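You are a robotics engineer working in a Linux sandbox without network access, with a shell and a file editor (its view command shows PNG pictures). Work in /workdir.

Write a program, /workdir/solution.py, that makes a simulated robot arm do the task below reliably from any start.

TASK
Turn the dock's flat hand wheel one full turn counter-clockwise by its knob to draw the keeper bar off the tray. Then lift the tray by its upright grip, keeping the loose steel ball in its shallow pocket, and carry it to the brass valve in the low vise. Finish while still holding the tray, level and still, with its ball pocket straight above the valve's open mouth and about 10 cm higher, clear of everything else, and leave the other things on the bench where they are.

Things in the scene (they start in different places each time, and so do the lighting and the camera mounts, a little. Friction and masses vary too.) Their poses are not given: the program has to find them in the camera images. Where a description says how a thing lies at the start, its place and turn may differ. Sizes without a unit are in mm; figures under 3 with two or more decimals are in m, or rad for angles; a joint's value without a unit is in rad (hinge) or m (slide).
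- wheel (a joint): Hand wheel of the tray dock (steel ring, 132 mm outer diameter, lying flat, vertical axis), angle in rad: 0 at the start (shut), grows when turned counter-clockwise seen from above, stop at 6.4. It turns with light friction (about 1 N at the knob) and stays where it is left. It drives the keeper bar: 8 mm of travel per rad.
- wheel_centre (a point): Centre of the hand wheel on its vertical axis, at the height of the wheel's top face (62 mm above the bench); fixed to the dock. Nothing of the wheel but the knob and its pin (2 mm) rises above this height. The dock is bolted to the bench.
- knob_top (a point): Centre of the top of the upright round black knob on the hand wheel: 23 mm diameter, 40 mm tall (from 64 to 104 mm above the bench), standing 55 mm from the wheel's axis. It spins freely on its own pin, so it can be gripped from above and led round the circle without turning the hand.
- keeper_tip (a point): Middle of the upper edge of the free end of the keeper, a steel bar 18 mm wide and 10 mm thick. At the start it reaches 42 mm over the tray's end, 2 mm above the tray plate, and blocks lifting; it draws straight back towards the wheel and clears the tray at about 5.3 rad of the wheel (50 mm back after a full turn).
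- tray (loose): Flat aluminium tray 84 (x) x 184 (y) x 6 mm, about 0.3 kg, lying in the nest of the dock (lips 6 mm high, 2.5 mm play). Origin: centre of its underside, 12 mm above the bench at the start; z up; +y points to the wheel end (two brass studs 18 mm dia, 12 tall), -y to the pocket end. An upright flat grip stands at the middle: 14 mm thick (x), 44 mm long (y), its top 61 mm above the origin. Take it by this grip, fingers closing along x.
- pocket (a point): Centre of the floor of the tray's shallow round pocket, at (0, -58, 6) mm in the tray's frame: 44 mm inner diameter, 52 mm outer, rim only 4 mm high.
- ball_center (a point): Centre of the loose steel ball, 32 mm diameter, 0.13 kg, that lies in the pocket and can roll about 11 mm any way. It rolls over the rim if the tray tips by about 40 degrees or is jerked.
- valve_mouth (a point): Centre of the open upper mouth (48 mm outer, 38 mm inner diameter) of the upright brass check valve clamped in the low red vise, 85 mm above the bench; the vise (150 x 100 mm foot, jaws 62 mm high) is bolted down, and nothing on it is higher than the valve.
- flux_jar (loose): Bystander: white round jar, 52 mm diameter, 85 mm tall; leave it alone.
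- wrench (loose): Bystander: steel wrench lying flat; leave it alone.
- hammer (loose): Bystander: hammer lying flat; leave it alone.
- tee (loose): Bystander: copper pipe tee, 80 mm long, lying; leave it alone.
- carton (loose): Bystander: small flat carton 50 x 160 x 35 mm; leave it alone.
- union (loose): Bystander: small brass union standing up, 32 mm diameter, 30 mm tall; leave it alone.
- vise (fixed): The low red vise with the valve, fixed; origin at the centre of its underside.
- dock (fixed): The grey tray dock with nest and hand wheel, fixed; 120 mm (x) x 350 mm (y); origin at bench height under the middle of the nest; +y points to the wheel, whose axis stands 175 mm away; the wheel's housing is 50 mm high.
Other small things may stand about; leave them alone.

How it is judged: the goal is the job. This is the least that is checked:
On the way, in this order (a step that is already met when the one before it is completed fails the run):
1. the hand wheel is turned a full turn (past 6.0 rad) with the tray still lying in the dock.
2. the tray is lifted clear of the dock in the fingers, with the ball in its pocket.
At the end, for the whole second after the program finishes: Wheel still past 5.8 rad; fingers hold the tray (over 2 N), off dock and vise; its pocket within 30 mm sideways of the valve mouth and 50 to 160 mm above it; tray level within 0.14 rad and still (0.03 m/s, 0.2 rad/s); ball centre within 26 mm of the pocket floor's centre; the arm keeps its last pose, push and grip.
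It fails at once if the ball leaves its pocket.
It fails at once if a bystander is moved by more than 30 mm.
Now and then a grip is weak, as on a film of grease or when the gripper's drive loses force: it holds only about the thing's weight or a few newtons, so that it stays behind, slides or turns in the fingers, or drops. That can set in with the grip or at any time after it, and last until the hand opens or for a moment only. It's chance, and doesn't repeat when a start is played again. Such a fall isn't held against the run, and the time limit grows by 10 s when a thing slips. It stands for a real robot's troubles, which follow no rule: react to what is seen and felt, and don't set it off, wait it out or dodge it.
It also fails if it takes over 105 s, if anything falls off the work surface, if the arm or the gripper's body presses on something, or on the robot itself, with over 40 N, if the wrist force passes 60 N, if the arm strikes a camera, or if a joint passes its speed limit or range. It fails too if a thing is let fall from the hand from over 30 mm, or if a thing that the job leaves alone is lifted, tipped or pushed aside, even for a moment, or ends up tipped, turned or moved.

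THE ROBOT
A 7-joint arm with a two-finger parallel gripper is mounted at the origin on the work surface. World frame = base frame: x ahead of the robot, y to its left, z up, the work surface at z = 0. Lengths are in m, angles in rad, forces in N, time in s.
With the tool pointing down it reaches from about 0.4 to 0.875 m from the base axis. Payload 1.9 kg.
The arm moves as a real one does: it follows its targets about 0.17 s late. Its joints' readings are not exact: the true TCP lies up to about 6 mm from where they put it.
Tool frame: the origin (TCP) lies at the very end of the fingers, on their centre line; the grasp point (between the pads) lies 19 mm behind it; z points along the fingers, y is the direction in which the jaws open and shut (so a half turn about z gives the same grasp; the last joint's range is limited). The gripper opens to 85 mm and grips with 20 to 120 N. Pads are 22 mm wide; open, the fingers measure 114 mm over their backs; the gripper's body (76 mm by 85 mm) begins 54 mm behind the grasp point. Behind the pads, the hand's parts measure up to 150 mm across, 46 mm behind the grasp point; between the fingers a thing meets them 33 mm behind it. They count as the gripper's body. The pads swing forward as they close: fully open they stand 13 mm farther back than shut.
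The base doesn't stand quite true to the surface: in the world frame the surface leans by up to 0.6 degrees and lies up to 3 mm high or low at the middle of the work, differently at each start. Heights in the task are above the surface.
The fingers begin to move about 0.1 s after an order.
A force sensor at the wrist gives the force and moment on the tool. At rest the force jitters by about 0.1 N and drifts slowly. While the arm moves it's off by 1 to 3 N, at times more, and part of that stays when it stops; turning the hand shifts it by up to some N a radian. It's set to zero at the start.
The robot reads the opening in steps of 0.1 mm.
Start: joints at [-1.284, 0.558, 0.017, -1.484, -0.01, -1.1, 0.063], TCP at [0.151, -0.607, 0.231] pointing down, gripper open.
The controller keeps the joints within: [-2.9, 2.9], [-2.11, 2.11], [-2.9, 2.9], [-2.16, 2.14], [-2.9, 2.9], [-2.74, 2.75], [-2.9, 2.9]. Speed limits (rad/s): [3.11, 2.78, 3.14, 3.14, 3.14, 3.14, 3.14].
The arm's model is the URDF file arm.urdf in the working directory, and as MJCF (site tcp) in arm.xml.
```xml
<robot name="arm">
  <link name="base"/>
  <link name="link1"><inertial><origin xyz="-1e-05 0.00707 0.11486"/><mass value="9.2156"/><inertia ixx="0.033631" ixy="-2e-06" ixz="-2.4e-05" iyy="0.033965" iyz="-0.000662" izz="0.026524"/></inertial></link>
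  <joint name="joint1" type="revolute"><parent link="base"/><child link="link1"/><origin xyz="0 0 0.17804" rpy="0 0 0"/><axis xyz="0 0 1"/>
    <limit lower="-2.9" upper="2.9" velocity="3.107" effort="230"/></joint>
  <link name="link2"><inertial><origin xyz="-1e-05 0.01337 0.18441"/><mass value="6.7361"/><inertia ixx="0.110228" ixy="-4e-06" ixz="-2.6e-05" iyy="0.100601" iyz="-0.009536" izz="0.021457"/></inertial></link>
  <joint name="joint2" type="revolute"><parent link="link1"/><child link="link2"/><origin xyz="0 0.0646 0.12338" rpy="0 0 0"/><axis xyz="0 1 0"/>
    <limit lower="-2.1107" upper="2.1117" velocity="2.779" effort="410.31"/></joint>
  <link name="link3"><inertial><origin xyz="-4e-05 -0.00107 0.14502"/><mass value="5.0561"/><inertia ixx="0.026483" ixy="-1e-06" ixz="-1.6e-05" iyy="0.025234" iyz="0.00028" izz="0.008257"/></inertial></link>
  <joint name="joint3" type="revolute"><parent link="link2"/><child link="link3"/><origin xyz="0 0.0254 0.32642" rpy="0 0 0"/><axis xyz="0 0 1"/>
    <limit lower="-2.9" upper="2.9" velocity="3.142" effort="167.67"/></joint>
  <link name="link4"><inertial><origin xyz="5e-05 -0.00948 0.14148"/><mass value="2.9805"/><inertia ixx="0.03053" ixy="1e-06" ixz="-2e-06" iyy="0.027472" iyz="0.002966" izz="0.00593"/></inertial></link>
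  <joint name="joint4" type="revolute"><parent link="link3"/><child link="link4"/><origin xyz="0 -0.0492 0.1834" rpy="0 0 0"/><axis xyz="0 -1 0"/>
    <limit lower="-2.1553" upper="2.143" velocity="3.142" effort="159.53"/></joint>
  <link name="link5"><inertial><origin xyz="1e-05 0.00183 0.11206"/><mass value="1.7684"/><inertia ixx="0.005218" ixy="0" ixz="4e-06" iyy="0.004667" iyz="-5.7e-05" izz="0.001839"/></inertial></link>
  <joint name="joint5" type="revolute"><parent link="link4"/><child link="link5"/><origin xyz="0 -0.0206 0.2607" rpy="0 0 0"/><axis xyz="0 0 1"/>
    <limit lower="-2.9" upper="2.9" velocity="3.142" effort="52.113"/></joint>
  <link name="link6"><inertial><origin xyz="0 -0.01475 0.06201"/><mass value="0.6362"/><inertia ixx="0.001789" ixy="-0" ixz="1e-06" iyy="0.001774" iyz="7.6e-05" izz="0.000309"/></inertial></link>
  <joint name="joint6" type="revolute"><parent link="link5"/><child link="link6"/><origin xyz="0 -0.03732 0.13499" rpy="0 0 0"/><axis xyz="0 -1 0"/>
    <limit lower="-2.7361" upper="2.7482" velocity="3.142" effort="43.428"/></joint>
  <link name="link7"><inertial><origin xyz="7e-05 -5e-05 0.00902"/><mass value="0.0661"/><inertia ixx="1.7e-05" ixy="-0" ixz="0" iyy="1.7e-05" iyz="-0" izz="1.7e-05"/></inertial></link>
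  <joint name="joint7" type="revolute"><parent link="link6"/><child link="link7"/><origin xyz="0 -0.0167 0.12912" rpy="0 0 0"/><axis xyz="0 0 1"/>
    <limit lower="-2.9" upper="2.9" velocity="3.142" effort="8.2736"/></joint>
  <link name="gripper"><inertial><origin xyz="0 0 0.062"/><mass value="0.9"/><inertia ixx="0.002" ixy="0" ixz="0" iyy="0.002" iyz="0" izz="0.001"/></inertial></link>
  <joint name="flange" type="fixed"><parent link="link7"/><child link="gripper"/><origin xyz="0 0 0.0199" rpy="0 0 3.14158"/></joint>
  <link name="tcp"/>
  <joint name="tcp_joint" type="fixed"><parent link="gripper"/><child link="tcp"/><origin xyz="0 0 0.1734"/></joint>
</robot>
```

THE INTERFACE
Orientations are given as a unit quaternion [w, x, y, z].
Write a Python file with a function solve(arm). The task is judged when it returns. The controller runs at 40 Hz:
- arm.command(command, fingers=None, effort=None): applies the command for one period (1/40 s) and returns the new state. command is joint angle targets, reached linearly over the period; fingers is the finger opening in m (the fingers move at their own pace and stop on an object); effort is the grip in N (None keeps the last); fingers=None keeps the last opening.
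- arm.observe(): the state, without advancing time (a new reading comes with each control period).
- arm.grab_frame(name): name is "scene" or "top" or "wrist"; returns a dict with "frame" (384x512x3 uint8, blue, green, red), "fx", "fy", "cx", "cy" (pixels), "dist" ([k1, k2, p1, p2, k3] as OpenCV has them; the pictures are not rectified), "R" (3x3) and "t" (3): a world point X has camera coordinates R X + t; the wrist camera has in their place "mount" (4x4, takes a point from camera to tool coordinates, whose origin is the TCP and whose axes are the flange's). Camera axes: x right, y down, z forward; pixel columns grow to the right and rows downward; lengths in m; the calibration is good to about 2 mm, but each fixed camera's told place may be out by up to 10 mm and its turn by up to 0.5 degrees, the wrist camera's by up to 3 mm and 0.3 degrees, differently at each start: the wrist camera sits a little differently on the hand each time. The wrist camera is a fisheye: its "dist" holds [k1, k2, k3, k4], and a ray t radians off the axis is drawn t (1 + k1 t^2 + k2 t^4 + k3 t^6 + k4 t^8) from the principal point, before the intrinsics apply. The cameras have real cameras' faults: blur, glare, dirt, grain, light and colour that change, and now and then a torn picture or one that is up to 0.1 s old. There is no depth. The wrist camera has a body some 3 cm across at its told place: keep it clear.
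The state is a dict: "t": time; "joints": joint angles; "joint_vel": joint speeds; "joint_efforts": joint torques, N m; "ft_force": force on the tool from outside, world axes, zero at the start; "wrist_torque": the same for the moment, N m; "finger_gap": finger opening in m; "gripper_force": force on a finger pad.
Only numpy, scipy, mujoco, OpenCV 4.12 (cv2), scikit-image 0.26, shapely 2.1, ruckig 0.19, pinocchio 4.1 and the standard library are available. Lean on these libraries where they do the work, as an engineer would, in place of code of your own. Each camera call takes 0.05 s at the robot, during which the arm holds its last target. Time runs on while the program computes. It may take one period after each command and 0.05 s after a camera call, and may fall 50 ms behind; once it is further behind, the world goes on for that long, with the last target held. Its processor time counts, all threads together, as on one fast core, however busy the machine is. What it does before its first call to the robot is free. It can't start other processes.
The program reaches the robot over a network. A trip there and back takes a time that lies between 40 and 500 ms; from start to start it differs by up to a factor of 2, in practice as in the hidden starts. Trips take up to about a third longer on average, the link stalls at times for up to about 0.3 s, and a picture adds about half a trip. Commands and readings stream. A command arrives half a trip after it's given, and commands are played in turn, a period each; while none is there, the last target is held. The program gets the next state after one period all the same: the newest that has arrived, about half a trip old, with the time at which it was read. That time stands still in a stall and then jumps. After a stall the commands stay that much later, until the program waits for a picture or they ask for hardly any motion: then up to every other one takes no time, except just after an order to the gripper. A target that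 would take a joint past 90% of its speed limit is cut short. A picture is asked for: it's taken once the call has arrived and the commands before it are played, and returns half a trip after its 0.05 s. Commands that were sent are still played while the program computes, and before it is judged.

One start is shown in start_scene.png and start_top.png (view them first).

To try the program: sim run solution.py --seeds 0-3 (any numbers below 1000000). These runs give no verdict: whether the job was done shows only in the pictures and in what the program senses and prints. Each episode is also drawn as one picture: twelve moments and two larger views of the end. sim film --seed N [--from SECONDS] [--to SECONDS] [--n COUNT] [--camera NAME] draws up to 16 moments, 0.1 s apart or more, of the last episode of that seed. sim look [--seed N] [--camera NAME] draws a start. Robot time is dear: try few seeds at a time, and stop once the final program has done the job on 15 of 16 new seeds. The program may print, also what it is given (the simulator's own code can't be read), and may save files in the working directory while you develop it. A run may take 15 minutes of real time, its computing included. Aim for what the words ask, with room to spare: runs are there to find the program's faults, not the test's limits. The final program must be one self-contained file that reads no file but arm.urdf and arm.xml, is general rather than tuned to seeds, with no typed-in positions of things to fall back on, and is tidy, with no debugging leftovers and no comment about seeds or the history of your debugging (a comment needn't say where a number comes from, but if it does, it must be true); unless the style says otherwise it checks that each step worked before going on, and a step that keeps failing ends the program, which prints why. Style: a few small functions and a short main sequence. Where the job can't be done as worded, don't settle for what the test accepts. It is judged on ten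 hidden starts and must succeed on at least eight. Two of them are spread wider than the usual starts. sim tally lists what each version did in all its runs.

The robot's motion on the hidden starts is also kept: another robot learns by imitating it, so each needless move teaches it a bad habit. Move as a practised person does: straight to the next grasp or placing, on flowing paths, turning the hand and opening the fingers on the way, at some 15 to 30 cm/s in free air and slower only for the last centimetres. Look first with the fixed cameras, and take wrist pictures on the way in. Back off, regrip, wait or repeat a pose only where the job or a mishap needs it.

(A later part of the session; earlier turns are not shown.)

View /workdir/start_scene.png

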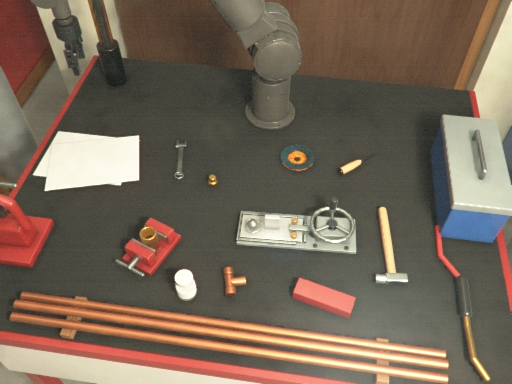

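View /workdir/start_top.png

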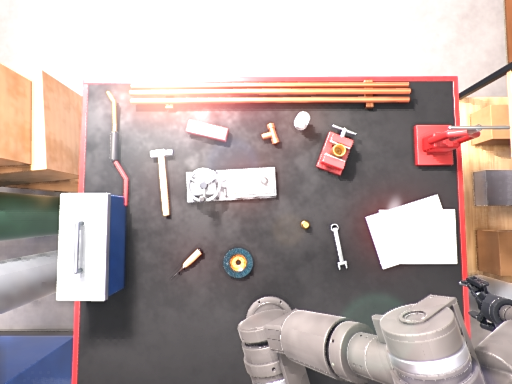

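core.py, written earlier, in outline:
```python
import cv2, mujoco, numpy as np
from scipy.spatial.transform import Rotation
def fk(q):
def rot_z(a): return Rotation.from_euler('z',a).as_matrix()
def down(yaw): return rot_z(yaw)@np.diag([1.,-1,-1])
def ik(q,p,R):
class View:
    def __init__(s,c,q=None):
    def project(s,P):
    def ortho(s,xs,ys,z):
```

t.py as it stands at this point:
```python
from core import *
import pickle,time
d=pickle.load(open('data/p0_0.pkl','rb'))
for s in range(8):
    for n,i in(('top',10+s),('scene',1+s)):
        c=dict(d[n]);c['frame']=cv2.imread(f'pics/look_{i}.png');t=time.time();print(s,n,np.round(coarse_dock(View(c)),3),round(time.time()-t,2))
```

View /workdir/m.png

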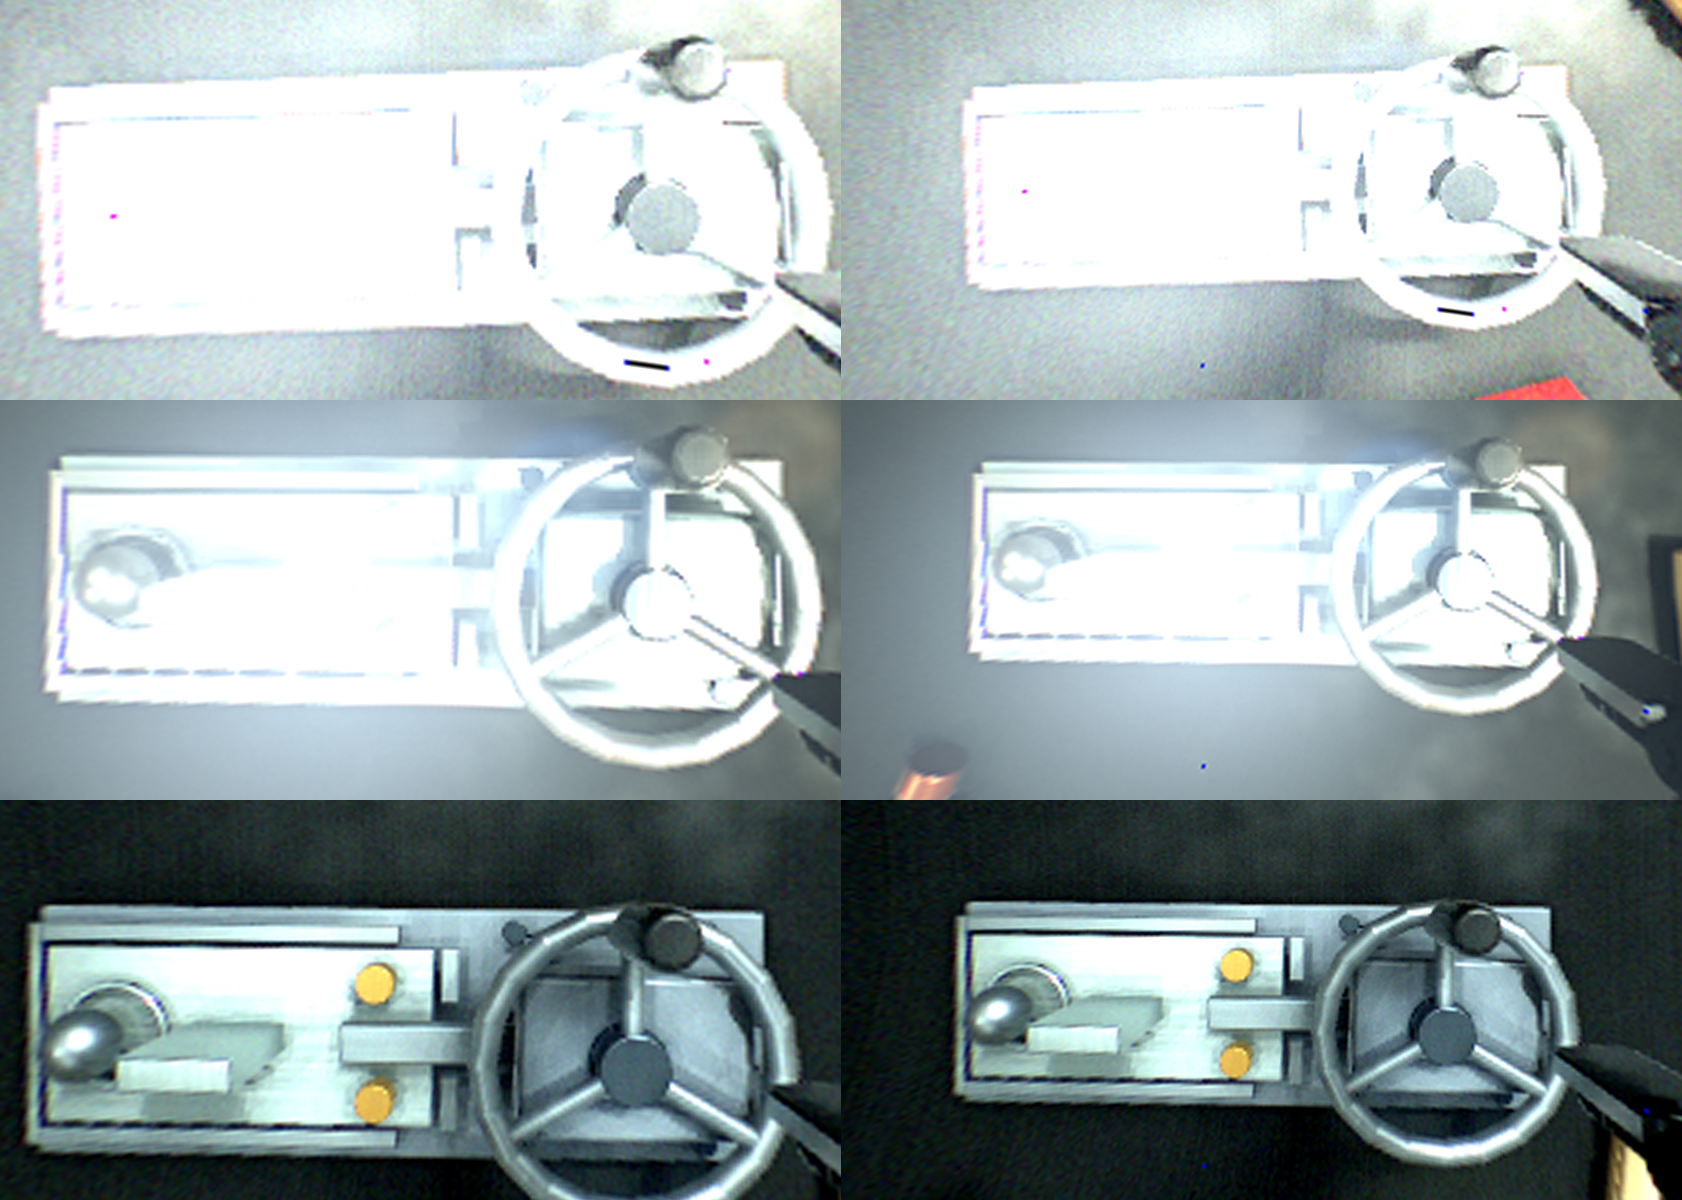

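```bash
cd /workdir; cat > fit.py <<'E'
from core import *
from scipy.ndimage import map_coordinates
from scipy.optimize import least_squares
def line(a,b,pol=0,r=0.,step=6):
    a,b=np.array(a,float),np.array(b,float); L=np.linalg.norm(b-a); n=max(2,int(L/step))
    return np.array([[*(a+(b-a)*u)/1e3,*(b-a)/L,r/1e3,pol] for u in (np.arange(n)+.5)/n])
def circle(c,R,pol=0,r=0.,n=16,way=1):
    return np.array([[*(np.array(c)+[R*np.cos(a),R*np.sin(a),0])/1e3,-way*np.sin(a),way*np.cos(a),0,r/1e3,pol] for a in np.arange(n)*2*np.pi/n])
def place(view,E,pose):
    R=Rotation.from_euler('xyz',[pose[4],pose[5],pose[3]]).as_matrix()
    P=E[:,:3]@R.T+pose[:3]; N=np.cross(E[:,3:6]@R.T,view.eye-P); N/=np.linalg.norm(N,axis=1)[:,None]
    P=P+E[:,6:7]*N; uv=view.project(P); n=view.project(P+1e-4*N)-uv
    return P,uv,n/np.linalg.norm(n,axis=1)[:,None]
def grads(view,sig):
    g=cv2.GaussianBlur(np.sqrt(view.img.astype('f4').mean(2)+10),(0,0),sig)
    return np.dstack([cv2.Sobel(g,-1,1,0),cv2.Sobel(g,-1,0,1)])/8
def strength(G,uv,n,pol):
    g=-(cv2.remap(G,uv.astype('f4'),None,cv2.INTER_LINEAR)*n).sum(-1)
    return np.where(pol==0,abs(g)*.7,g*pol)
def search(view,E,pose,reach,turn,step=.003):
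    G=grads(view,1.2); s=np.arange(-reach,reach+1e-6,step); D=np.stack(np.meshgrid(s,s,[0.]),-1).reshape(-1,1,3); best=(-9,)
    for a in np.arange(-turn,turn+1e-6,.02):
        p=pose+[0,0,0,a,0,0]; P,_,n=place(view,E,p)
        sc=np.tanh(strength(G,view.project(P+D),n,E[:,7])/.25).mean(1)
        if sc.max()>best[0]: p[:3]+=D[sc.argmax(),0]; best=(sc.max(),p)
    return best
def refine(view,E,pose,sigma,dbg=False):
    G=grads(view,.7); x=np.r_[pose,0.]; x0=x.copy(); sg=np.r_[sigma,.4]
    for reach in(3,2,1.5,1.5):
        _,uv,n=place(view,E,x[:6]); o=np.arange(-reach,reach+.01,.125)
        S=strength(G,uv+o[:,None,None]*n,n,E[:,7]); k=S.argmax(0); w=np.tanh(np.maximum(S.max(0),0)/.3)*(k>0)*(k<len(o)-1)
        tgt=uv+o[k,None]*n
        def res(y): 
            y=x0+y*sg
            return w*(((place(view,E,y[:6])[1]-tgt)*n).sum(1)+y[6]*E[:,7])/.4
        x=x0+sg*least_squares(lambda y:np.r_[np.arcsinh(res(y)*1.5)/1.5,y],(x-x0)/sg,method='lm',max_nfev=40,xtol=1e-3).x
    r=res((x-x0)/sg)
    if dbg: return x,r,w,tgt,n
    return x,np.mean((w>.4)&(abs(r)<2))
parts=dict(
 xp=line((60,-100,12),(60,130,12),1),xm=line((-60,135,12),(-60,-100,12),1),xm2=line((-60,242,12),(-60,215,12),1),
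 far=line((60,245,12),(-60,245,12),1),near=line((-50,-104,18),(50,-104,18),1),
 ro=circle((0,175,56),60,1,6,48),ri=circle((0,175,56),60,1,6,48,-1),hub=circle((0,175,62),15),
 knob=circle((-55,175,104),11.5),
 txp=line((42,-90,18),(42,70,18),1),txm=line((-42,70,18),(-42,-90,18),1),tend=line((40,92,18),(14,92,18),1),tend2=line((-14,92,18),(-40,92,18),1))
E
cat > t.py <<'E'
from fit import *
import pickle,glob,time
E=np.vstack(list(parts.values())); idx=np.cumsum([0]+[len(p) for p in parts.values()])
rows=[]
for f in sorted(glob.glob('data/p1*')):
    d=pickle.load(open(f,'rb'));o,a=d['guess'];row=[]
    for i in range(5):
        v=View(*d['wrist'][i]);t=time.time()
        sc,p=search(v,E,np.r_[o,a,0,0],.024,.06);t1=time.time()
        x,r,w,tgt,n=refine(v,E,p,[.02,.02,.005,.05,.007,.007],True)
        R=Rotation.from_euler('xyz',[x[4],x[5],x[3]]).as_matrix()
        print(i,round(sc,2),(x[:3]*1e3).round(1),np.degrees(x[3:6]).round(2),x[6].round(2),((R@[-.055,.175,.09]+x[:3])*1e3).round(1),np.mean((w>.4)&(abs(r)<2)).round(2),round(t1-t,2),round(time.time()-t1,2))
        if i in(1,2):
            print('    ',{k:round(float(np.median((-r*.4/(w+1e-9))[idx[j]:idx[j+1]][w[idx[j]:idx[j+1]]>.3])),2) for j,k in enumerate(parts)})
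            im=cv2.resize(v.img,None,fx=3,fy=3,interpolation=cv2.INTER_CUBIC)
            for u in place(v,E,x[:6])[1]: cv2.circle(im,tuple(((u+.5)*3-.5).round().astype(int)),1,(0,0,255),-1)
            rows.append(im[50:760,530:890])
cv2.imwrite('m.png',np.hstack(rows))
E
python t.py 2>&1 | grep -v -i warn
```

View /workdir/m.png

```text
  return _methods._mean(a, axis=axis, dtype=dtype,
  ret = ret.dtype.type(ret / rcount)
0 0.32 [504.7 117.7   4.6] [-19.     0.67  -0.06] 0.21 [509.2 300.1  96.5] 0.36 0.24 0.28
1 0.44 [503.8 116.1   4.6] [-18.95   0.97  -0.23] 0.18 [507.8 298.2  97.3] 0.6 0.23 0.26
     {'xp': 0.05, 'xm': 0.18, 'xm2': 0.12, 'far': -1.35, 'near': -0.18, 'ro': -0.01, 'ri': -0.05, 'hub': -0.34, 'knob': -0.48, 'txp': -0.63, 'txm': -0.2, 'tend': -0.57, 'tend2': -0.38}
2 0.47 [503.7 115.8   4.8] [-18.94   0.89  -0.12] 0.16 [507.9 297.9  97.4] 0.61 0.24 0.23
     {'xp': 0.09, 'xm': 0.22, 'xm2': -0.15, 'far': -1.16, 'near': -0.16, 'ro': -0.03, 'ri': -0.04, 'hub': -0.74, 'knob': -0.16, 'txp': nan, 'txm': -0.17, 'tend': -0.34, 'tend2': -0.53}
3 0.31 [504.8 116.2   4.6] [-19.42  -1.13  -0.15] -0.1 [511.5 301.3  91. ] 0.44 0.22 0.27
4 0.33 [504.8 116.6   2.7] [-19.16  -0.63  -0.45] 0.37 [509.9 301.2  90.3] 0.46 0.22 0.25
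0 0.5 [519.4 121.3   1.9] [11.31  0.53  0.24] -0.15 [431.7 281.4  93.7] 0.57 0.24 0.29
1 0.77 [518.4 121.4   3.3] [11.67  1.    0.07] -0.46 [429.6 280.1  96.4] 0.72 0.22 0.34
     {'xp': 0.28, 'xm': 0.12, 'xm2': 0.32, 'far': 0.46, 'near': -0.25, 'ro': -0.46, 'ri': -0.07, 'hub': -0.05, 'knob': 0.01, 'txp': -0.21, 'txm': -0.36, 'tend': -0.74, 'tend2': -0.9}
2 0.64 [5.194e+02 1.201e+02 5.000e-01] [11.54  0.68 -0.03] -0.12 [430.7 279.5  92.5] 0.68 0.22 0.29
     {'xp': 0.46, 'xm': 0.21, 'xm2': 0.34, 'far': -0.24, 'near': -0.16, 'ro': -0.33, 'ri': -0.29, 'hub': -0.69, 'knob': 0.16, 'txp': -0.26, 'txm': -0.29, 'tend': -0.44, 'tend2': -0.75}
3 0.46 [519.8 121.3   5. ] [11.55  0.65  0.02] -0.48 [431.1 280.7  97. ] 0.46 0.22 0.17
4 0.45 [ 5.195e+02  1.207e+02 -5.000e-01] [11.5   0.23 -0.17] 0.06 [430.5 280.8  90. ] 0.49 0.21 0.14
0 0.7 [512.1 149.3   1.5] [ 5.43 -0.06  0.18] -0.25 [441.1 318.4  91.5] 0.63 0.21 0.22
1 0.81 [512.1 148.9   2.7] [ 5.7   1.02 -0.4 ] -0.49 [439.5 315.9  95.4] 0.7 0.22 0.25
     {'xp': 0.22, 'xm': 0.36, 'xm2': -0.03, 'far': 0.57, 'near': -0.21, 'ro': -0.26, 'ri': -0.33, 'hub': -0.3, 'knob': 0.03, 'txp': -0.03, 'txm': -0.27, 'tend': -0.04, 'tend2': -0.23}
2 0.79 [512.3 148.2   0.8] [ 5.54  0.53 -0.23] -0.19 [440.4 316.2  92.2] 0.69 0.17 0.19
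     {'xp': 0.07, 'xm': 0.21, 'xm2': 0.09, 'far': -0.56, 'near': -0.19, 'ro': 0.05, 'ri': 0.19, 'hub': -0.31, 'knob': -0.24, 'txp': -0.18, 'txm': -0.3, 'tend': -0.59, 'tend2': -0.16}
3 0.62 [ 5.125e+02  1.495e+02 -4.000e-01] [ 5.4  -0.25 -0.25] -0.02 [440.8 318.9  88.6] 0.57 0.2 0.32
4 0.53 [512.2 149.4   0.6] [ 5.46 -0.13 -0.01] 0.02 [440.8 318.6  90.1] 0.52 0.23 0.32
```

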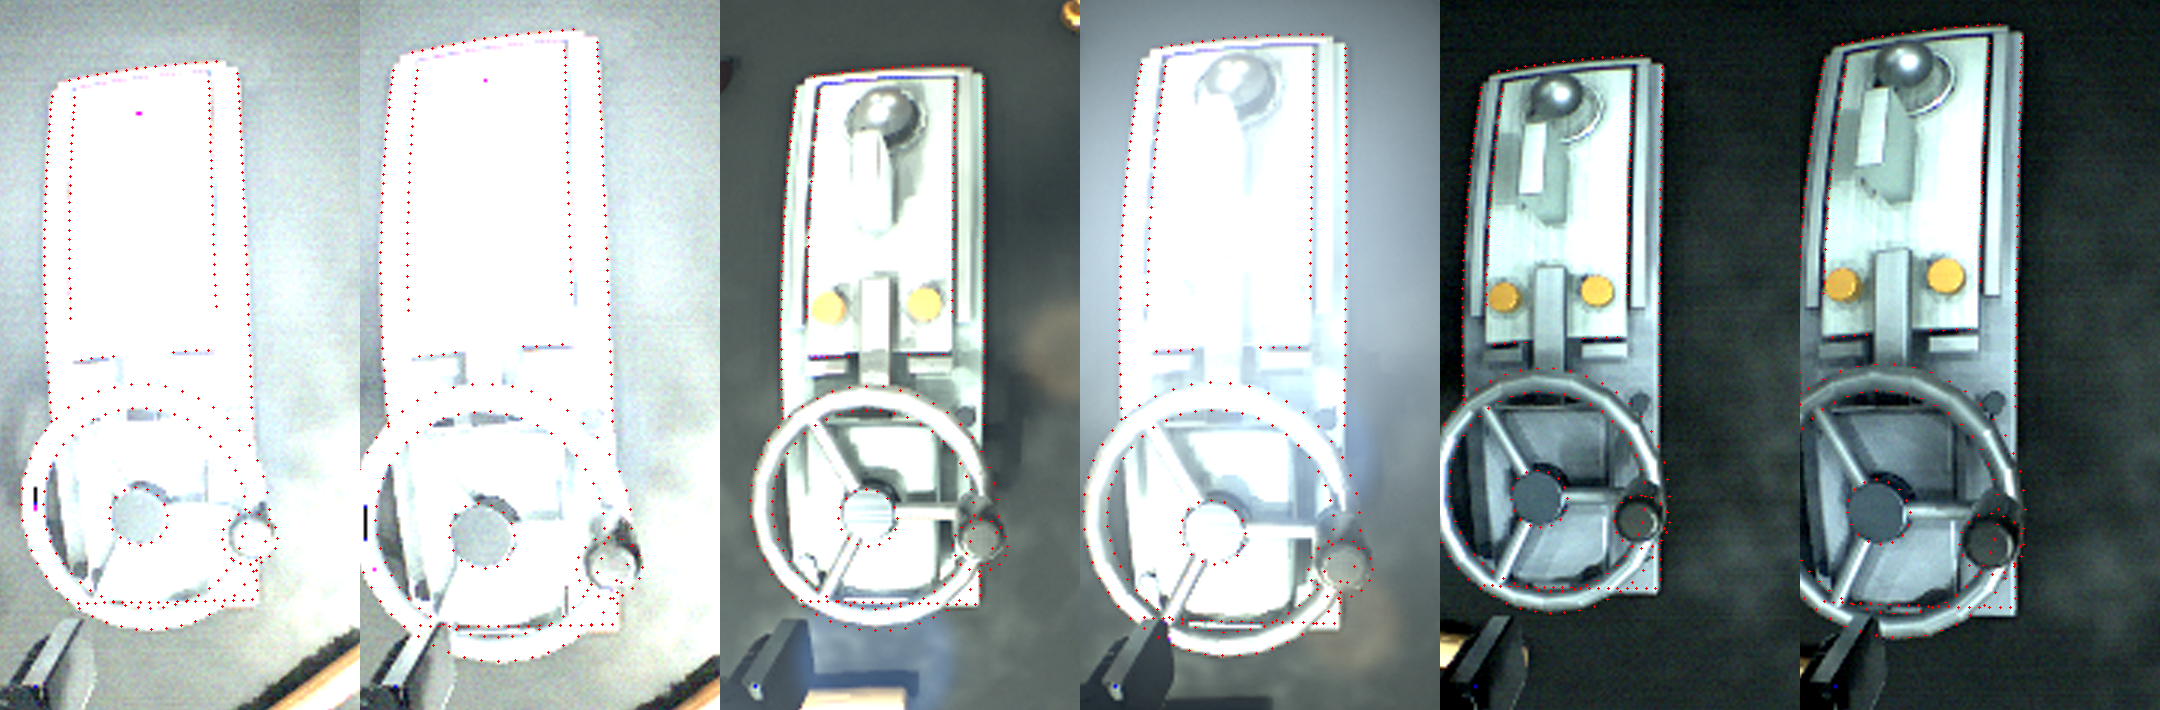

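```bash
cd /workdir; cat > t2.py <<'E'
from fit import *
import pickle,glob,time
names='zp far neary nearz R r zr hub knob zk ty'.split()
m0=np.array([12,250,-102.5,18,60,6,56,16,11,104,92.])
def model(m):
    zp,far,ny,nz,R,r,zr,hub,kn,zk,ty=m
    L=lambda a,b,n:line(a,b,1,0,np.linalg.norm(np.subtract(a,b))/(n+.5))
    return np.vstack([L((60,-96,zp),(60,130,zp),36),L((-60,135,zp),(-60,-96,zp),36),L((-60,246,zp),(-60,220,zp),5),L((-35,far,zp),(-60,far,zp),5),L((-48,ny,nz),(48,ny,nz),16),
      circle((0,175,zr),R,1,r,48),circle((0,175,zr),R,1,r,48,-1),circle((0,175,62),hub),circle((-55,175,zk),kn),L((40,ty,18),(14,ty,18),4),L((-14,ty,18),(-40,ty,18),4)])
D=[pickle.load(open(f,'rb')) for f in sorted(glob.glob('data/p1*'))]
m=m0.copy()
for it in range(3):
    E=model(m);obs=[];X=[]
    for d in D:
        o,a=d['guess'];ob=[]
        p=search(View(*d['wrist'][1]),E,np.r_[o,a,0,0],.024,.06)[1]
        for i in range(5):
            v=View(*d['wrist'][i]);x,r,w,tgt,n=refine(v,E,p,[.02,.02,.005,.05,.007,.007],True);ob.append((v,w,tgt,n))
            if it==2: print(i,(x[:3]*1e3).round(1),np.degrees(x[3:6]).round(2),x[6].round(2),((Rotation.from_euler('xyz',[x[4],x[5],x[3]]).as_matrix()@[-.055,.175,.09]+x[:3])*1e3).round(1))
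        obs.append(ob);X.append(np.r_[x[:6],np.zeros(5)])
    def res(z):
        E=model(z[:11]);out=[(z[:11]-m0)/3]
        for k,ob in enumerate(obs):
            y=z[11+11*k:22+11*k];out+=[y[4:6]/.007,y[6:]/.4]
            for j,(v,w,tgt,n) in enumerate(ob): out.append(w*(((place(v,E,y[:6])[1]-tgt)*n).sum(1)+y[6+j]*E[:,7])/.4)
        return np.concatenate(out)
    z=least_squares(res,np.r_[m,np.concatenate(X)],loss='soft_l1',f_scale=.7,x_scale='jac').x;m=z[:11];print(dict(zip(names,m.round(1).tolist())))
print(z[11:].reshape(3,11).round(4))
E
python t2.py
cat > t3.py <<'E'
from core import *
q0=np.array([-1.284, 0.558, 0.017, -1.484, -0.01, -1.1, 0.063])
for z in(.04,.076,.14,.2):
  q=np.array([0,.5,0,-1.9,0,-.75,1.6])
  for r in np.arange(.55,.3,-.005):
    q=ik(q,np.array([r,0,z]),down(-np.pi/2))
    if q[3]<-2.13: print(z,r,q.round(2));break
E
python t3.py
```

```text
{'zp': 10.7, 'far': 250.0, 'neary': -102.8, 'nearz': 17.7, 'R': 60.4, 'r': 4.8, 'zr': 56.8, 'hub': 15.3, 'knob': 10.7, 'zk': 102.3, 'ty': 90.0}
{'zp': 10.7, 'far': 249.7, 'neary': -103.2, 'nearz': 17.4, 'R': 60.5, 'r': 3.9, 'zr': 58.1, 'hub': 14.9, 'knob': 10.1, 'zk': 102.7, 'ty': 89.2}
0 [504.6 117.4   3.7] [-19.17  -0.02   0.24] 0.52 [510.5 300.7  93.8]
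1 [504.2 116.7   3.9] [-19.03   0.56   0.  ] 0.57 [509.  299.2  95.7]
2 [504.3 116.5   3.9] [-19.01   0.37   0.04] 0.73 [509.1 299.3  95.1]
3 [504.6 116.2   2.2] [-19.25  -0.67  -0.4 ] 0.56 [510.1 300.7  89.7]
4 [504.7 116.2   2.8] [-19.15  -0.7   -0.04] 0.55 [510.4 300.6  90.6]
0 [519.5 120.9   2.6] [11.51 -0.3   0.04] 0.03 [430.6 281.8  91.8]
1 [ 5.193e+02  1.212e+02 -2.000e-01] [11.58  0.41  0.27] 0.27 [430.8 281.   91.3]
2 [519.6 121.    0.6] [11.49  0.21  0.14] 0.28 [431.1 281.2  91.4]
3 [519.8 121.    2.7] [11.59  0.27  0.02] 0.05 [430.9 280.9  93.5]
4 [519.4 120.9  -2.7] [1.149e+01 1.000e-02 2.900e-01] 0.82 [431.1 281.5  87.6]
0 [512.1 149.6   2.1] [ 5.51 -0.45 -0.31] 0.07 [440.  319.2  90.4]
1 [512.3 150.    0.8] [ 5.29 -0.16 -0.02] 0.14 [441.3 319.4  90.3]
2 [512.3 149.5   0.9] [ 5.31 -0.19  0.41] 0.18 [442.  319.   90.7]
3 [512.4 149.6   2.9] [ 5.36  0.05 -0.4 ] 0.0 [440.6 318.5  92.7]
4 [512.4 149.6  -2.1] [ 5.41 -0.27 -0.11] 0.9 [440.9 319.   86.9]
{'zp': 11.0, 'far': 249.5, 'neary': -103.2, 'nearz': 17.7, 'R': 60.5, 'r': 3.6, 'zr': 58.4, 'hub': 14.7, 'knob': 9.7, 'zk': 101.9, 'ty': 89.2}
[[ 5.045e-01  1.165e-01  2.300e-03 -3.333e-01  4.900e-03 -3.000e-03
   5.078e-01  8.103e-01  9.687e-01  6.757e-01  6.876e-01]
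 [ 5.195e-01  1.211e-01  1.000e-04  2.017e-01  5.400e-03  3.600e-03
   1.983e-01  3.264e-01  3.801e-01  3.408e-01  3.551e-01]
 [ 5.123e-01  1.497e-01  6.000e-04  9.350e-02 -1.900e-03  1.800e-03
   2.169e-01  2.046e-01  2.266e-01  2.914e-01  4.881e-01]]
0.04 0.44499999999999995 [ 0.08  0.59 -0.   -2.13  0.01 -0.42  1.64]
0.076 0.43999999999999995 [ 0.08  0.51 -0.   -2.13  0.   -0.5   1.64]
0.14 0.41999999999999993 [ 0.09  0.36 -0.01 -2.13  0.   -0.65  1.65]
0.2 0.3899999999999999 [ 0.09  0.21 -0.01 -2.14  0.   -0.79  1.66]
```

```bash
cd /workdir; cat >> fit.py <<'E'
DOCK=np.vstack([line((60,-96,11),(60,130,11),1),line((-60,135,11),(-60,-96,11),1),line((-60,246,11),(-60,220,11),1),line((-35,250,11),(-60,250,11),1),line((-48,-103,18),(48,-103,18),1),
 circle((0,175,57),60.5,1,4.5,48),circle((0,175,57),60.5,1,4.5,48,-1),circle((0,175,62),15),circle((-55,175,103),10.5),line((40,90,18),(14,90,18),1),line((-14,90,18),(-40,90,18),1)])
E
cat core.py > probe2.py; tail -n +2 fit.py >> probe2.py; cat >> probe2.py <<'E'
import pickle
def solve(arm):
    s=arm.observe(); q=np.array(s['joints']); rec={'wrist':[],'log':[]}
    for n in('top','scene'): rec[n]=arm.grab_frame(n)
    sc,x,y,a=coarse_dock(View(rec['top']))
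    Rd=rot_z(a); o=np.array([x,y,0])-Rd@[0,.075,0]
    p,R=fk(q); cur=[q,p,np.arctan2(R[1,0],R[0,0])]
    def st(p,y,tag,**k):
        cur[:]=ik(cur[0],p,down(y)),p,y; s=arm.command(cur[0],**k); rec['log'].append((tag,p,s))
    def mv(p1,y1,T,tag,hold=12,**k):
        q,p0,y0=cur; n=int(T*40)
        for i in range(1,n+1+hold):
            u=min(i/n,1); u=u**3*(10-15*u+6*u*u); st(p0+(p1-p0)*u,y0+(y1-y0)*u,tag,**k)
    def pic():
        f=arm.grab_frame('wrist'); s=arm.observe(); rec['wrist'].append((f,s['joints'])); return View(f,s['joints'])
    mv(o+Rd@[-.055,.175,.15],a-np.pi/2,4.5,'go',fingers=.055)
    v=pic(); sc,p=search(v,DOCK,np.r_[o,a,0,0],.024,.06); x,ql=refine(v,DOCK,p,[.02,.02,.005,.05,.005,.005]); print(sc,x,ql)
    o,a=x[:3],x[3];Rd=rot_z(a);h=a-np.pi/2; rec['guess']=(o,a)
    k=o+Rd@[-.055,.175,.077]
    mv(k,h,1,'down',0); mv(k,h,1.2,'close',0,fingers=0.,effort=30)
    pic()
    for d in([.001,0,0],[-.001,0,0],[0,0,0],[0,.001,0],[0,-.001,0],[0,0,0]): mv(k+Rd@d,h,.2,'step',16)
    n=180
    for i in range(1,n+13):
        u=min(i/n,1); u=u*u*(3-2*u); t=2*np.pi*u
        st(o+Rd@[-.055*np.cos(t),.175-.055*np.sin(t),.077],h,'turn')
    pic(); mv(k,h,.5,'open',0,fingers=.05); pic()
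    mv(k+[0,0,.045],h,.7,'up',0); g=o+Rd@[0,-.01,.04]
    mv(g+[0,0,.08],h,1.2,'over',0); mv(g,h,1,'down2',0); mv(g,h,1.2,'close2',0,fingers=0.,effort=60); pic()
    mv(g+[0,0,.16],h,1.6,'lift',20); pic()
    mv(g+[0,0,.16]+Rd@[0,-.2,0],h,1.6,'carry',20); pic()
    pickle.dump(rec,open('data/p2_%d.pkl'%round(o[0]*1e3+o[1]*1e6),'wb'))
E
sim run probe2.py --seeds 3-4; python -c "import matplotlib; print(matplotlib.__version__)"
cat > t3.py <<'E'
from core import *
from scipy.optimize import least_squares
for q3 in(0,.2,.4,.6,-.3):
  def f(x):
    p,R=fk(np.insert(x,2,q3));return np.r_[p-[.52,0,.05],Rotation.from_matrix(R@down(-np.pi/2).T).as_rotvec()]
  print(q3,least_squares(f,[0,.5,-1.9,0,-.75,1.6]).x.round(2))
E
python t3.py
```

```text
seed 3: stopped at 15.49 s: the force at the wrist passed 60 N (15.49 s, 0.57 s of it while the program computed)
  peaks (forces smoothed over 0.04 s; joint_speed as a share of its limit): {'wrist_N': 60.2, 'joint_speed': 0.26}
  printed:
    0.8969454282653646 [ 0.58031749 -0.07822559  0.00179392  0.13134892  0.00216553 -0.00121812
      0.05836244] 0.7617021276595745
seed 4: stopped at 12.86 s: the force at the wrist passed 60 N (12.86 s, 0.38 s of it while the program computed)
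  peaks (forces smoothed over 0.04 s; joint_speed as a share of its limit): {'wrist_N': 60.31, 'joint_speed': 0.3}
  printed:
    0.8563392237620988 [ 6.28865686e-01 -6.87487933e-02  1.45740347e-03 -1.04154535e-01
      4.09736875e-04 -6.82859706e-03  1.81263376e-01] 0.7446808510638298
seed 3 drawn, picture: /workdir/pics/film_7_3.png
seed 4 drawn, picture: /workdir/pics/film_7_4.png
2 run
0 [ 0.07  0.65 -1.93  0.   -0.56  1.64]
0.2 [-0.08  0.62 -2.   -0.22 -0.55  1.84]
0.4 [-0.23  0.6  -2.06 -0.42 -0.56  2.04]
0.6 [-0.39  0.6  -2.12 -0.6  -0.6   2.22]
-0.3 [ 0.27  0.73 -1.83  0.35 -0.62  1.33]
Traceback (most recent call last):
  File "<string>", line 1, in <module>
    import matplotlib; print(matplotlib.__version__)
    ^^^^^^^^^^^^^^^^^
ModuleNotFoundError: No module named 'matplotlib'
```

View /workdir/pics/film_7_4.png

```bash
cd /workdir; sim film --seed 4 --from 6 --to 12.8 --n 12 --camera wrist
```

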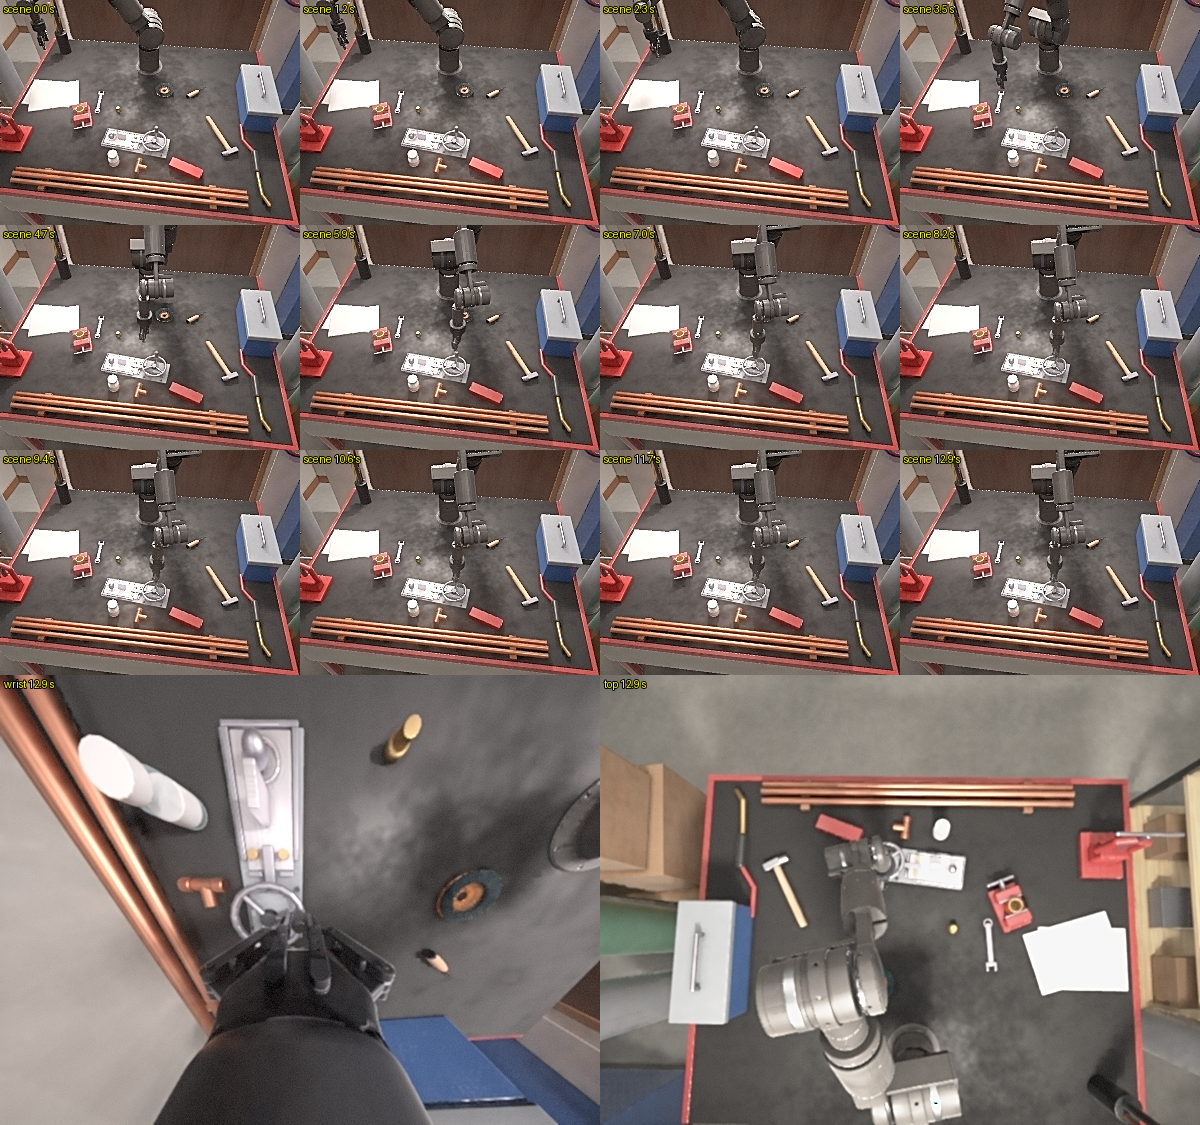

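```text
picture: /workdir/pics/part_0_4.png
```

```bash
cd /workdir; python - <<'E'
s=open('probe2.py').read()
s=s.replace("rec['log'].append((tag,p,s))","rec['log'].append((tag,p,s))\n        if np.linalg.norm(s['ft_force'])>48:\n            pickle.dump(rec,open('data/p2_x.pkl','wb')); raise SystemExit")
s=s.replace("effort=30","effort=20").replace("    for d in([.001","    pickle.dump(rec,open('data/p2_x.pkl','wb'))\n    for d in([.001").replace("'step',16)","'step',24); pickle.dump(rec,open('data/p2_x.pkl','wb'))")
s=s.replace("'data/p2_%d.pkl'%round(o[0]*1e3+o[1]*1e6)","'data/p2_x.pkl'")
open('probe2.py','w').write(s)
E
sim run probe2.py --seeds 4; cat > l.py <<'E'
from core import *
import pickle,sys
np.set_printoptions(suppress=True,linewidth=200,precision=2)
d=pickle.load(open('data/p2_x.pkl','rb'));o,a=d['guess'];R=rot_z(a)
for i,(tag,p,s) in enumerate(d['log']):
    if tag!='go' and i%4==0: print(tag,'%.2f'%s['t'],(p-o)@R*1e3,(fk(s['joints'])[0]-o)@R*1e3,(s['ft_force']@R).round(1),s['wrist_torque']@R,'%.1f %.1f'%(s['finger_gap']*1e3,s['gripper_force']))
E
python l.py
```

```text
seed 4: stopped at 14.11 s: the program stopped with an error, or used up its computing time (14.11 s, 0.42 s of it while the program computed)
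  peaks (forces smoothed over 0.04 s; joint_speed as a share of its limit): {'wrist_N': 54.44, 'joint_speed': 0.3}
  printed:
    0.854816893312282 [ 6.28864325e-01 -6.86953378e-02  1.54093077e-03 -1.03917451e-01
      3.21036593e-04 -6.95261514e-03  1.60764494e-01] 0.7531914893617021
seed 4 drawn, picture: /workdir/pics/film_8_4.png
1 run
down 6.03 [-61.1  175.68 148.45] [-61.08 175.57 148.55] [-0.2  0.8 -0. ] [ 0.03  0.01 -0.01] 54.9 0.0
down 6.13 [-61.   175.67 147.31] [-61.09 175.61 148.51] [-0.3  0.9 -0. ] [ 0.03  0.01 -0.01] 54.9 0.0
down 6.22 [-60.62 175.62 142.82] [-61.09 175.63 148.48] [-0.3  0.9  0.1] [0.04 0.   0.  ] 54.9 0.0
down 6.33 [-59.89 175.54 134.33] [-61.12 175.64 148.39] [-0.4  0.8 -0. ] [ 0.03  0.   -0.  ] 54.9 0.0
down 6.43 [-58.89 175.43 122.63] [-61.35 175.52 147.34] [-0.5  0.6  0.1] [ 0.03  0.01 -0.  ] 54.9 0.0
down 6.53 [-57.76 175.31 109.39] [-59.49 176.19 143.95] [-0.1  0.9  0.3] [ 0.03  0.02 -0.  ] 54.9 0.0
down 6.63 [-56.68 175.19  96.67] [-56.13 177.47 137.55] [-0.3  0.6  0.4] [ 0.03  0.02 -0.  ] 54.9 0.0
down 6.73 [-55.8  175.09  86.41] [-55.51 177.77 126.63] [-0.5  1.7  0.3] [ 0.04  0.   -0.  ] 54.9 0.0
down 6.83 [-55.25 175.03  79.89] [-56.44 177.51 114.08] [-0.4  1.   0.1] [ 0.03  0.02 -0.  ] 54.9 0.0
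down 6.93 [-55.02 175.    77.27] [-56.68 177.51  99.76] [0.4 1.5 0.3] [ 0.02  0.   -0.  ] 54.9 0.0
close 7.03 [-55. 175.  77.] [-56.6  177.61  88.95] [-0.2  0.7 -0.3] [ 0.04  0.01 -0.  ] 54.9 0.0
close 7.13 [-55. 175.  77.] [-56.27 177.24  81.78] [-0.   0.7 -0.4] [ 0.04  0.   -0.  ] 54.9 0.0
close 7.23 [-55. 175.  77.] [-55.7  176.29  78.44] [-0.2  0.6 -0.2] [ 0.03  0.   -0.01] 54.9 0.0
close 7.33 [-55. 175.  77.] [-55.14 175.69  77.71] [0.1 0.8 0. ] [ 0.03  0.   -0.  ] 47.9 0.0
close 7.43 [-55. 175.  77.] [-54.84 175.37  77.66] [-0.1  0.9 -0. ] [ 0.03  0.01 -0.01] 33.0 0.0
close 7.53 [-55. 175.  77.] [-55.22 175.19  77.62] [-11.2   1.7  15.2] [ 0.05  2.14 -0.03] 22.3 25.7
close 7.63 [-55. 175.  77.] [-55.27 175.08  77.57] [-8.6  0.4 18.3] [-0.09  1.56 -0.03] 22.3 26.1
close 7.73 [-55. 175.  77.] [-55.27 175.07  77.57] [-8.6  0.6 18.4] [-0.05  1.58 -0.03] 22.3 26.1
close 7.83 [-55. 175.  77.] [-55.27 175.07  77.57] [-8.6  0.6 18.3] [-0.04  1.58 -0.02] 22.3 26.1
close 7.93 [-55. 175.  77.] [-55.27 175.07  77.57] [-8.7  0.7 18.4] [-0.04  1.58 -0.02] 22.3 26.1
close 8.03 [-55. 175.  77.] [-55.27 175.07  77.57] [-8.6  0.7 18.4] [-0.04  1.57 -0.02] 22.3 26.1
close 8.13 [-55. 175.  77.] [-55.27 175.07  77.57] [-8.6  0.7 18.3] [-0.03  1.58 -0.02] 22.3 26.1
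step 8.55 [-54.98 175.    77.  ] [-55.27 175.07  77.57] [-8.6  0.7 18.3] [-0.03  1.58 -0.02] 22.3 26.1
step 8.66 [-54.28 175.    77.  ] [-55.27 175.07  77.57] [-8.6  0.6 18.4] [-0.04  1.58 -0.03] 22.3 26.1
step 8.76 [-54. 175.  77.] [-55.27 175.07  77.57] [-8.6  0.6 18.4] [-0.04  1.58 -0.02] 22.3 26.1
step 8.84 [-54. 175.  77.] [-55.27 175.07  77.57] [-8.6  0.6 18.3] [-0.04  1.58 -0.02] 22.3 26.1
step 8.95 [-54. 175.  77.] [-55.27 175.07  77.57] [-8.6  0.7 18.4] [-0.04  1.58 -0.02] 22.3 26.1
step 9.06 [-54. 175.  77.] [-55.27 175.07  77.57] [-8.7  0.7 18.4] [-0.05  1.59 -0.02] 22.3 26.1
step 9.14 [-54. 175.  77.] [-55.27 175.07  77.57] [-8.6  0.5 18.3] [-0.04  1.59 -0.03] 22.3 26.1
step 9.25 [-54. 175.  77.] [-55.27 175.07  77.57] [-8.6  0.6 18.4] [-0.04  1.59 -0.02] 22.3 26.1
step 9.36 [-54.03 175.    77.  ] [-55.27 175.07  77.57] [-8.5  0.6 18.4] [-0.04  1.58 -0.02] 22.3 26.1
step 9.46 [-55.45 175.    77.  ] [-55.27 175.07  77.57] [-8.7  0.6 18.4] [-0.04  1.58 -0.03] 22.3 26.1
step 9.56 [-56. 175.  77.] [-55.27 175.07  77.57] [-8.7  0.6 18.4] [-0.04  1.58 -0.03] 22.3 26.1
step 9.66 [-56. 175.  77.] [-55.27 175.07  77.57] [-8.6  0.6 18.4] [-0.05  1.58 -0.02] 22.3 26.1
step 9.73 [-56. 175.  77.] [-55.27 175.07  77.57] [-8.7  0.6 18.4] [-0.04  1.59 -0.03] 22.3 26.1
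step 9.86 [-56. 175.  77.] [-55.27 175.07  77.57] [-8.4  0.6 18.6] [-0.03  1.58 -0.03] 22.3 26.1
step 9.96 [-56. 175.  77.] [-55.39 175.    77.52] [-3.1  1.3 21. ] [ 0.1   0.5  -0.01] 22.3 26.3
step 10.05 [-56. 175.  77.] [-55.38 175.    77.52] [-3.2  1.4 21.1] [ 0.09  0.5  -0.  ] 22.3 26.3
step 10.16 [-55.98 175.    77.  ] [-55.38 175.    77.52] [-3.   1.5 21.1] [ 0.11  0.5  -0.01] 22.3 26.3
step 10.25 [-55.28 175.    77.  ] [-55.39 175.    77.52] [-3.1  1.4 21. ] [ 0.11  0.5  -0.01] 22.3 26.3
step 10.36 [-55. 175.  77.] [-55.39 175.    77.52] [-3.   1.4 21. ] [ 0.11  0.5  -0.01] 22.3 26.3
step 10.46 [-55. 175.  77.] [-55.38 175.    77.52] [-3.1  1.4 21. ] [ 0.11  0.5  -0.01] 22.3 26.3
step 10.56 [-55. 175.  77.] [-55.39 175.    77.52] [-2.9  1.4 21. ] [ 0.11  0.5  -0.01] 22.3 26.3
step 10.66 [-55. 175.  77.] [-55.38 175.    77.52] [-3.   1.4 21.1] [ 0.1   0.5  -0.01] 22.3 26.3
step 10.76 [-55. 175.  77.] [-55.39 175.    77.52] [-3.   1.4 21.1] [ 0.1   0.5  -0.01] 22.3 26.3
step 10.84 [-55. 175.  77.] [-55.39 175.    77.52] [-3.   1.3 21.1] [ 0.11  0.5  -0.01] 22.3 26.3
step 10.96 [-55.   175.02  77.  ] [-55.39 175.    77.52] [-3.1  1.4 21.1] [ 0.1   0.51 -0.01] 22.3 26.3
step 11.05 [-55.   175.72  77.  ] [-55.39 175.    77.52] [-3.1  1.4 21.1] [ 0.1   0.5  -0.01] 22.3 26.3
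step 11.14 [-55. 176.  77.] [-55.39 174.99  77.52] [-3.   1.4 21. ] [ 0.1   0.5  -0.01] 22.3 26.3
step 11.25 [-55. 176.  77.] [-55.38 175.    77.52] [-3.   1.4 21. ] [ 0.1   0.5  -0.01] 22.3 26.3
step 11.35 [-55. 176.  77.] [-55.38 175.    77.52] [-3.1  1.3 21. ] [ 0.11  0.5  -0.01] 22.3 26.3
step 11.46 [-55. 176.  77.] [-55.39 175.    77.52] [-3.1  1.4 21.1] [ 0.1   0.5  -0.01] 22.3 26.3
step 11.56 [-55. 176.  77.] [-55.39 175.    77.52] [-3.1  1.4 21.1] [ 0.11  0.5  -0.01] 22.3 26.3
step 11.66 [-55. 176.  77.] [-55.39 175.    77.52] [-3.1  1.5 21.1] [ 0.11  0.5  -0.01] 22.3 26.3
step 11.76 [-55.   175.97  77.  ] [-55.39 175.    77.52] [-3.2  1.4 21.1] [ 0.11  0.51 -0.  ] 22.3 26.3
step 11.86 [-55.   174.55  77.  ] [-55.38 175.    77.52] [-3.1  1.5 21.1] [ 0.11  0.5  -0.01] 22.3 26.3
step 11.96 [-55. 174.  77.] [-55.38 175.    77.52] [-3.1  1.4 21.1] [ 0.11  0.5  -0.01] 22.3 26.3
step 12.06 [-55. 174.  77.] [-55.38 174.99  77.52] [-3.1  1.4 21. ] [ 0.11  0.51 -0.01] 22.3 26.3
step 12.15 [-55. 174.  77.] [-55.39 174.99  77.52] [-3.1  1.3 21.1] [ 0.1   0.5  -0.01] 22.3 26.3
step 12.23 [-55. 174.  77.] [-55.34 174.66  77.51] [-5.6  1.8 22.1] [ 0.16  0.99 -0.01] 22.3 26.3
step 12.36 [-55. 174.  77.] [-55.29 174.35  77.5 ] [-7.8  1.5 23.3] [ 0.13  1.44 -0.02] 22.3 26.4
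step 12.46 [-55. 174.  77.] [-55.29 174.33  77.5 ] [-8.   1.5 23.4] [ 0.13  1.48 -0.02] 22.3 26.4
step 12.56 [-55.   174.02  77.  ] [-55.29 174.33  77.5 ] [-8.1  1.5 23.3] [ 0.12  1.48 -0.02] 22.3 26.5
step 12.66 [-55.   174.72  77.  ] [-55.29 174.33  77.5 ] [-8.1  1.6 23.3] [ 0.12  1.48 -0.02] 22.3 26.5
step 12.76 [-55. 175.  77.] [-55.29 174.33  77.5 ] [-8.   1.6 23.4] [ 0.12  1.48 -0.02] 22.3 26.5
step 12.86 [-55. 175.  77.] [-55.29 174.33  77.5 ] [-8.1  1.6 23.4] [ 0.12  1.48 -0.03] 22.3 26.5
step 12.96 [-55. 175.  77.] [-55.29 174.33  77.5 ] [-8.1  1.5 23.3] [ 0.12  1.48 -0.02] 22.3 26.5
step 13.06 [-55. 175.  77.] [-55.29 174.33  77.5 ] [-8.1  1.5 23.3] [ 0.12  1.48 -0.02] 22.3 26.5
step 13.16 [-55. 175.  77.] [-55.29 174.33  77.5 ] [-8.   1.6 23.4] [ 0.12  1.48 -0.02] 22.3 26.5
step 13.25 [-55. 175.  77.] [-55.29 174.33  77.5 ] [-8.   1.6 23.4] [ 0.12  1.49 -0.03] 22.3 26.5
turn 13.36 [-55.   174.97  77.  ] [-55.29 174.33  77.5 ] [-8.1  1.5 23.3] [ 0.12  1.49 -0.03] 22.3 26.5
turn 13.46 [-54.99 174.21  77.  ] [-55.29 174.32  77.5 ] [-8.1  1.6 23.3] [ 0.12  1.49 -0.02] 22.3 26.5
turn 13.56 [-54.94 172.5   77.  ] [-55.29 174.33  77.5 ] [-8.   1.6 23.4] [ 0.12  1.48 -0.02] 22.3 26.5
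turn 13.65 [-54.76 169.86  77.  ] [-55.29 174.33  77.5 ] [-8.   1.6 23.4] [ 0.12  1.49 -0.02] 22.3 26.5
turn 13.75 [-54.32 166.37  77.  ] [-55.29 174.33  77.5 ] [-8.   1.5 23.4] [ 0.13  1.48 -0.02] 22.3 26.5
turn 13.86 [-53.47 162.11  77.  ] [-55.15 173.24  77.46] [-14.2   1.5  27.3] [ 0.1   2.75 -0.04] 22.3 27.0
turn 13.94 [-52.03 157.18  77.  ] [-55.1  171.31  77.31] [-13.2   1.   37. ] [ 0.01  2.45 -0.04] 22.3 27.9
```

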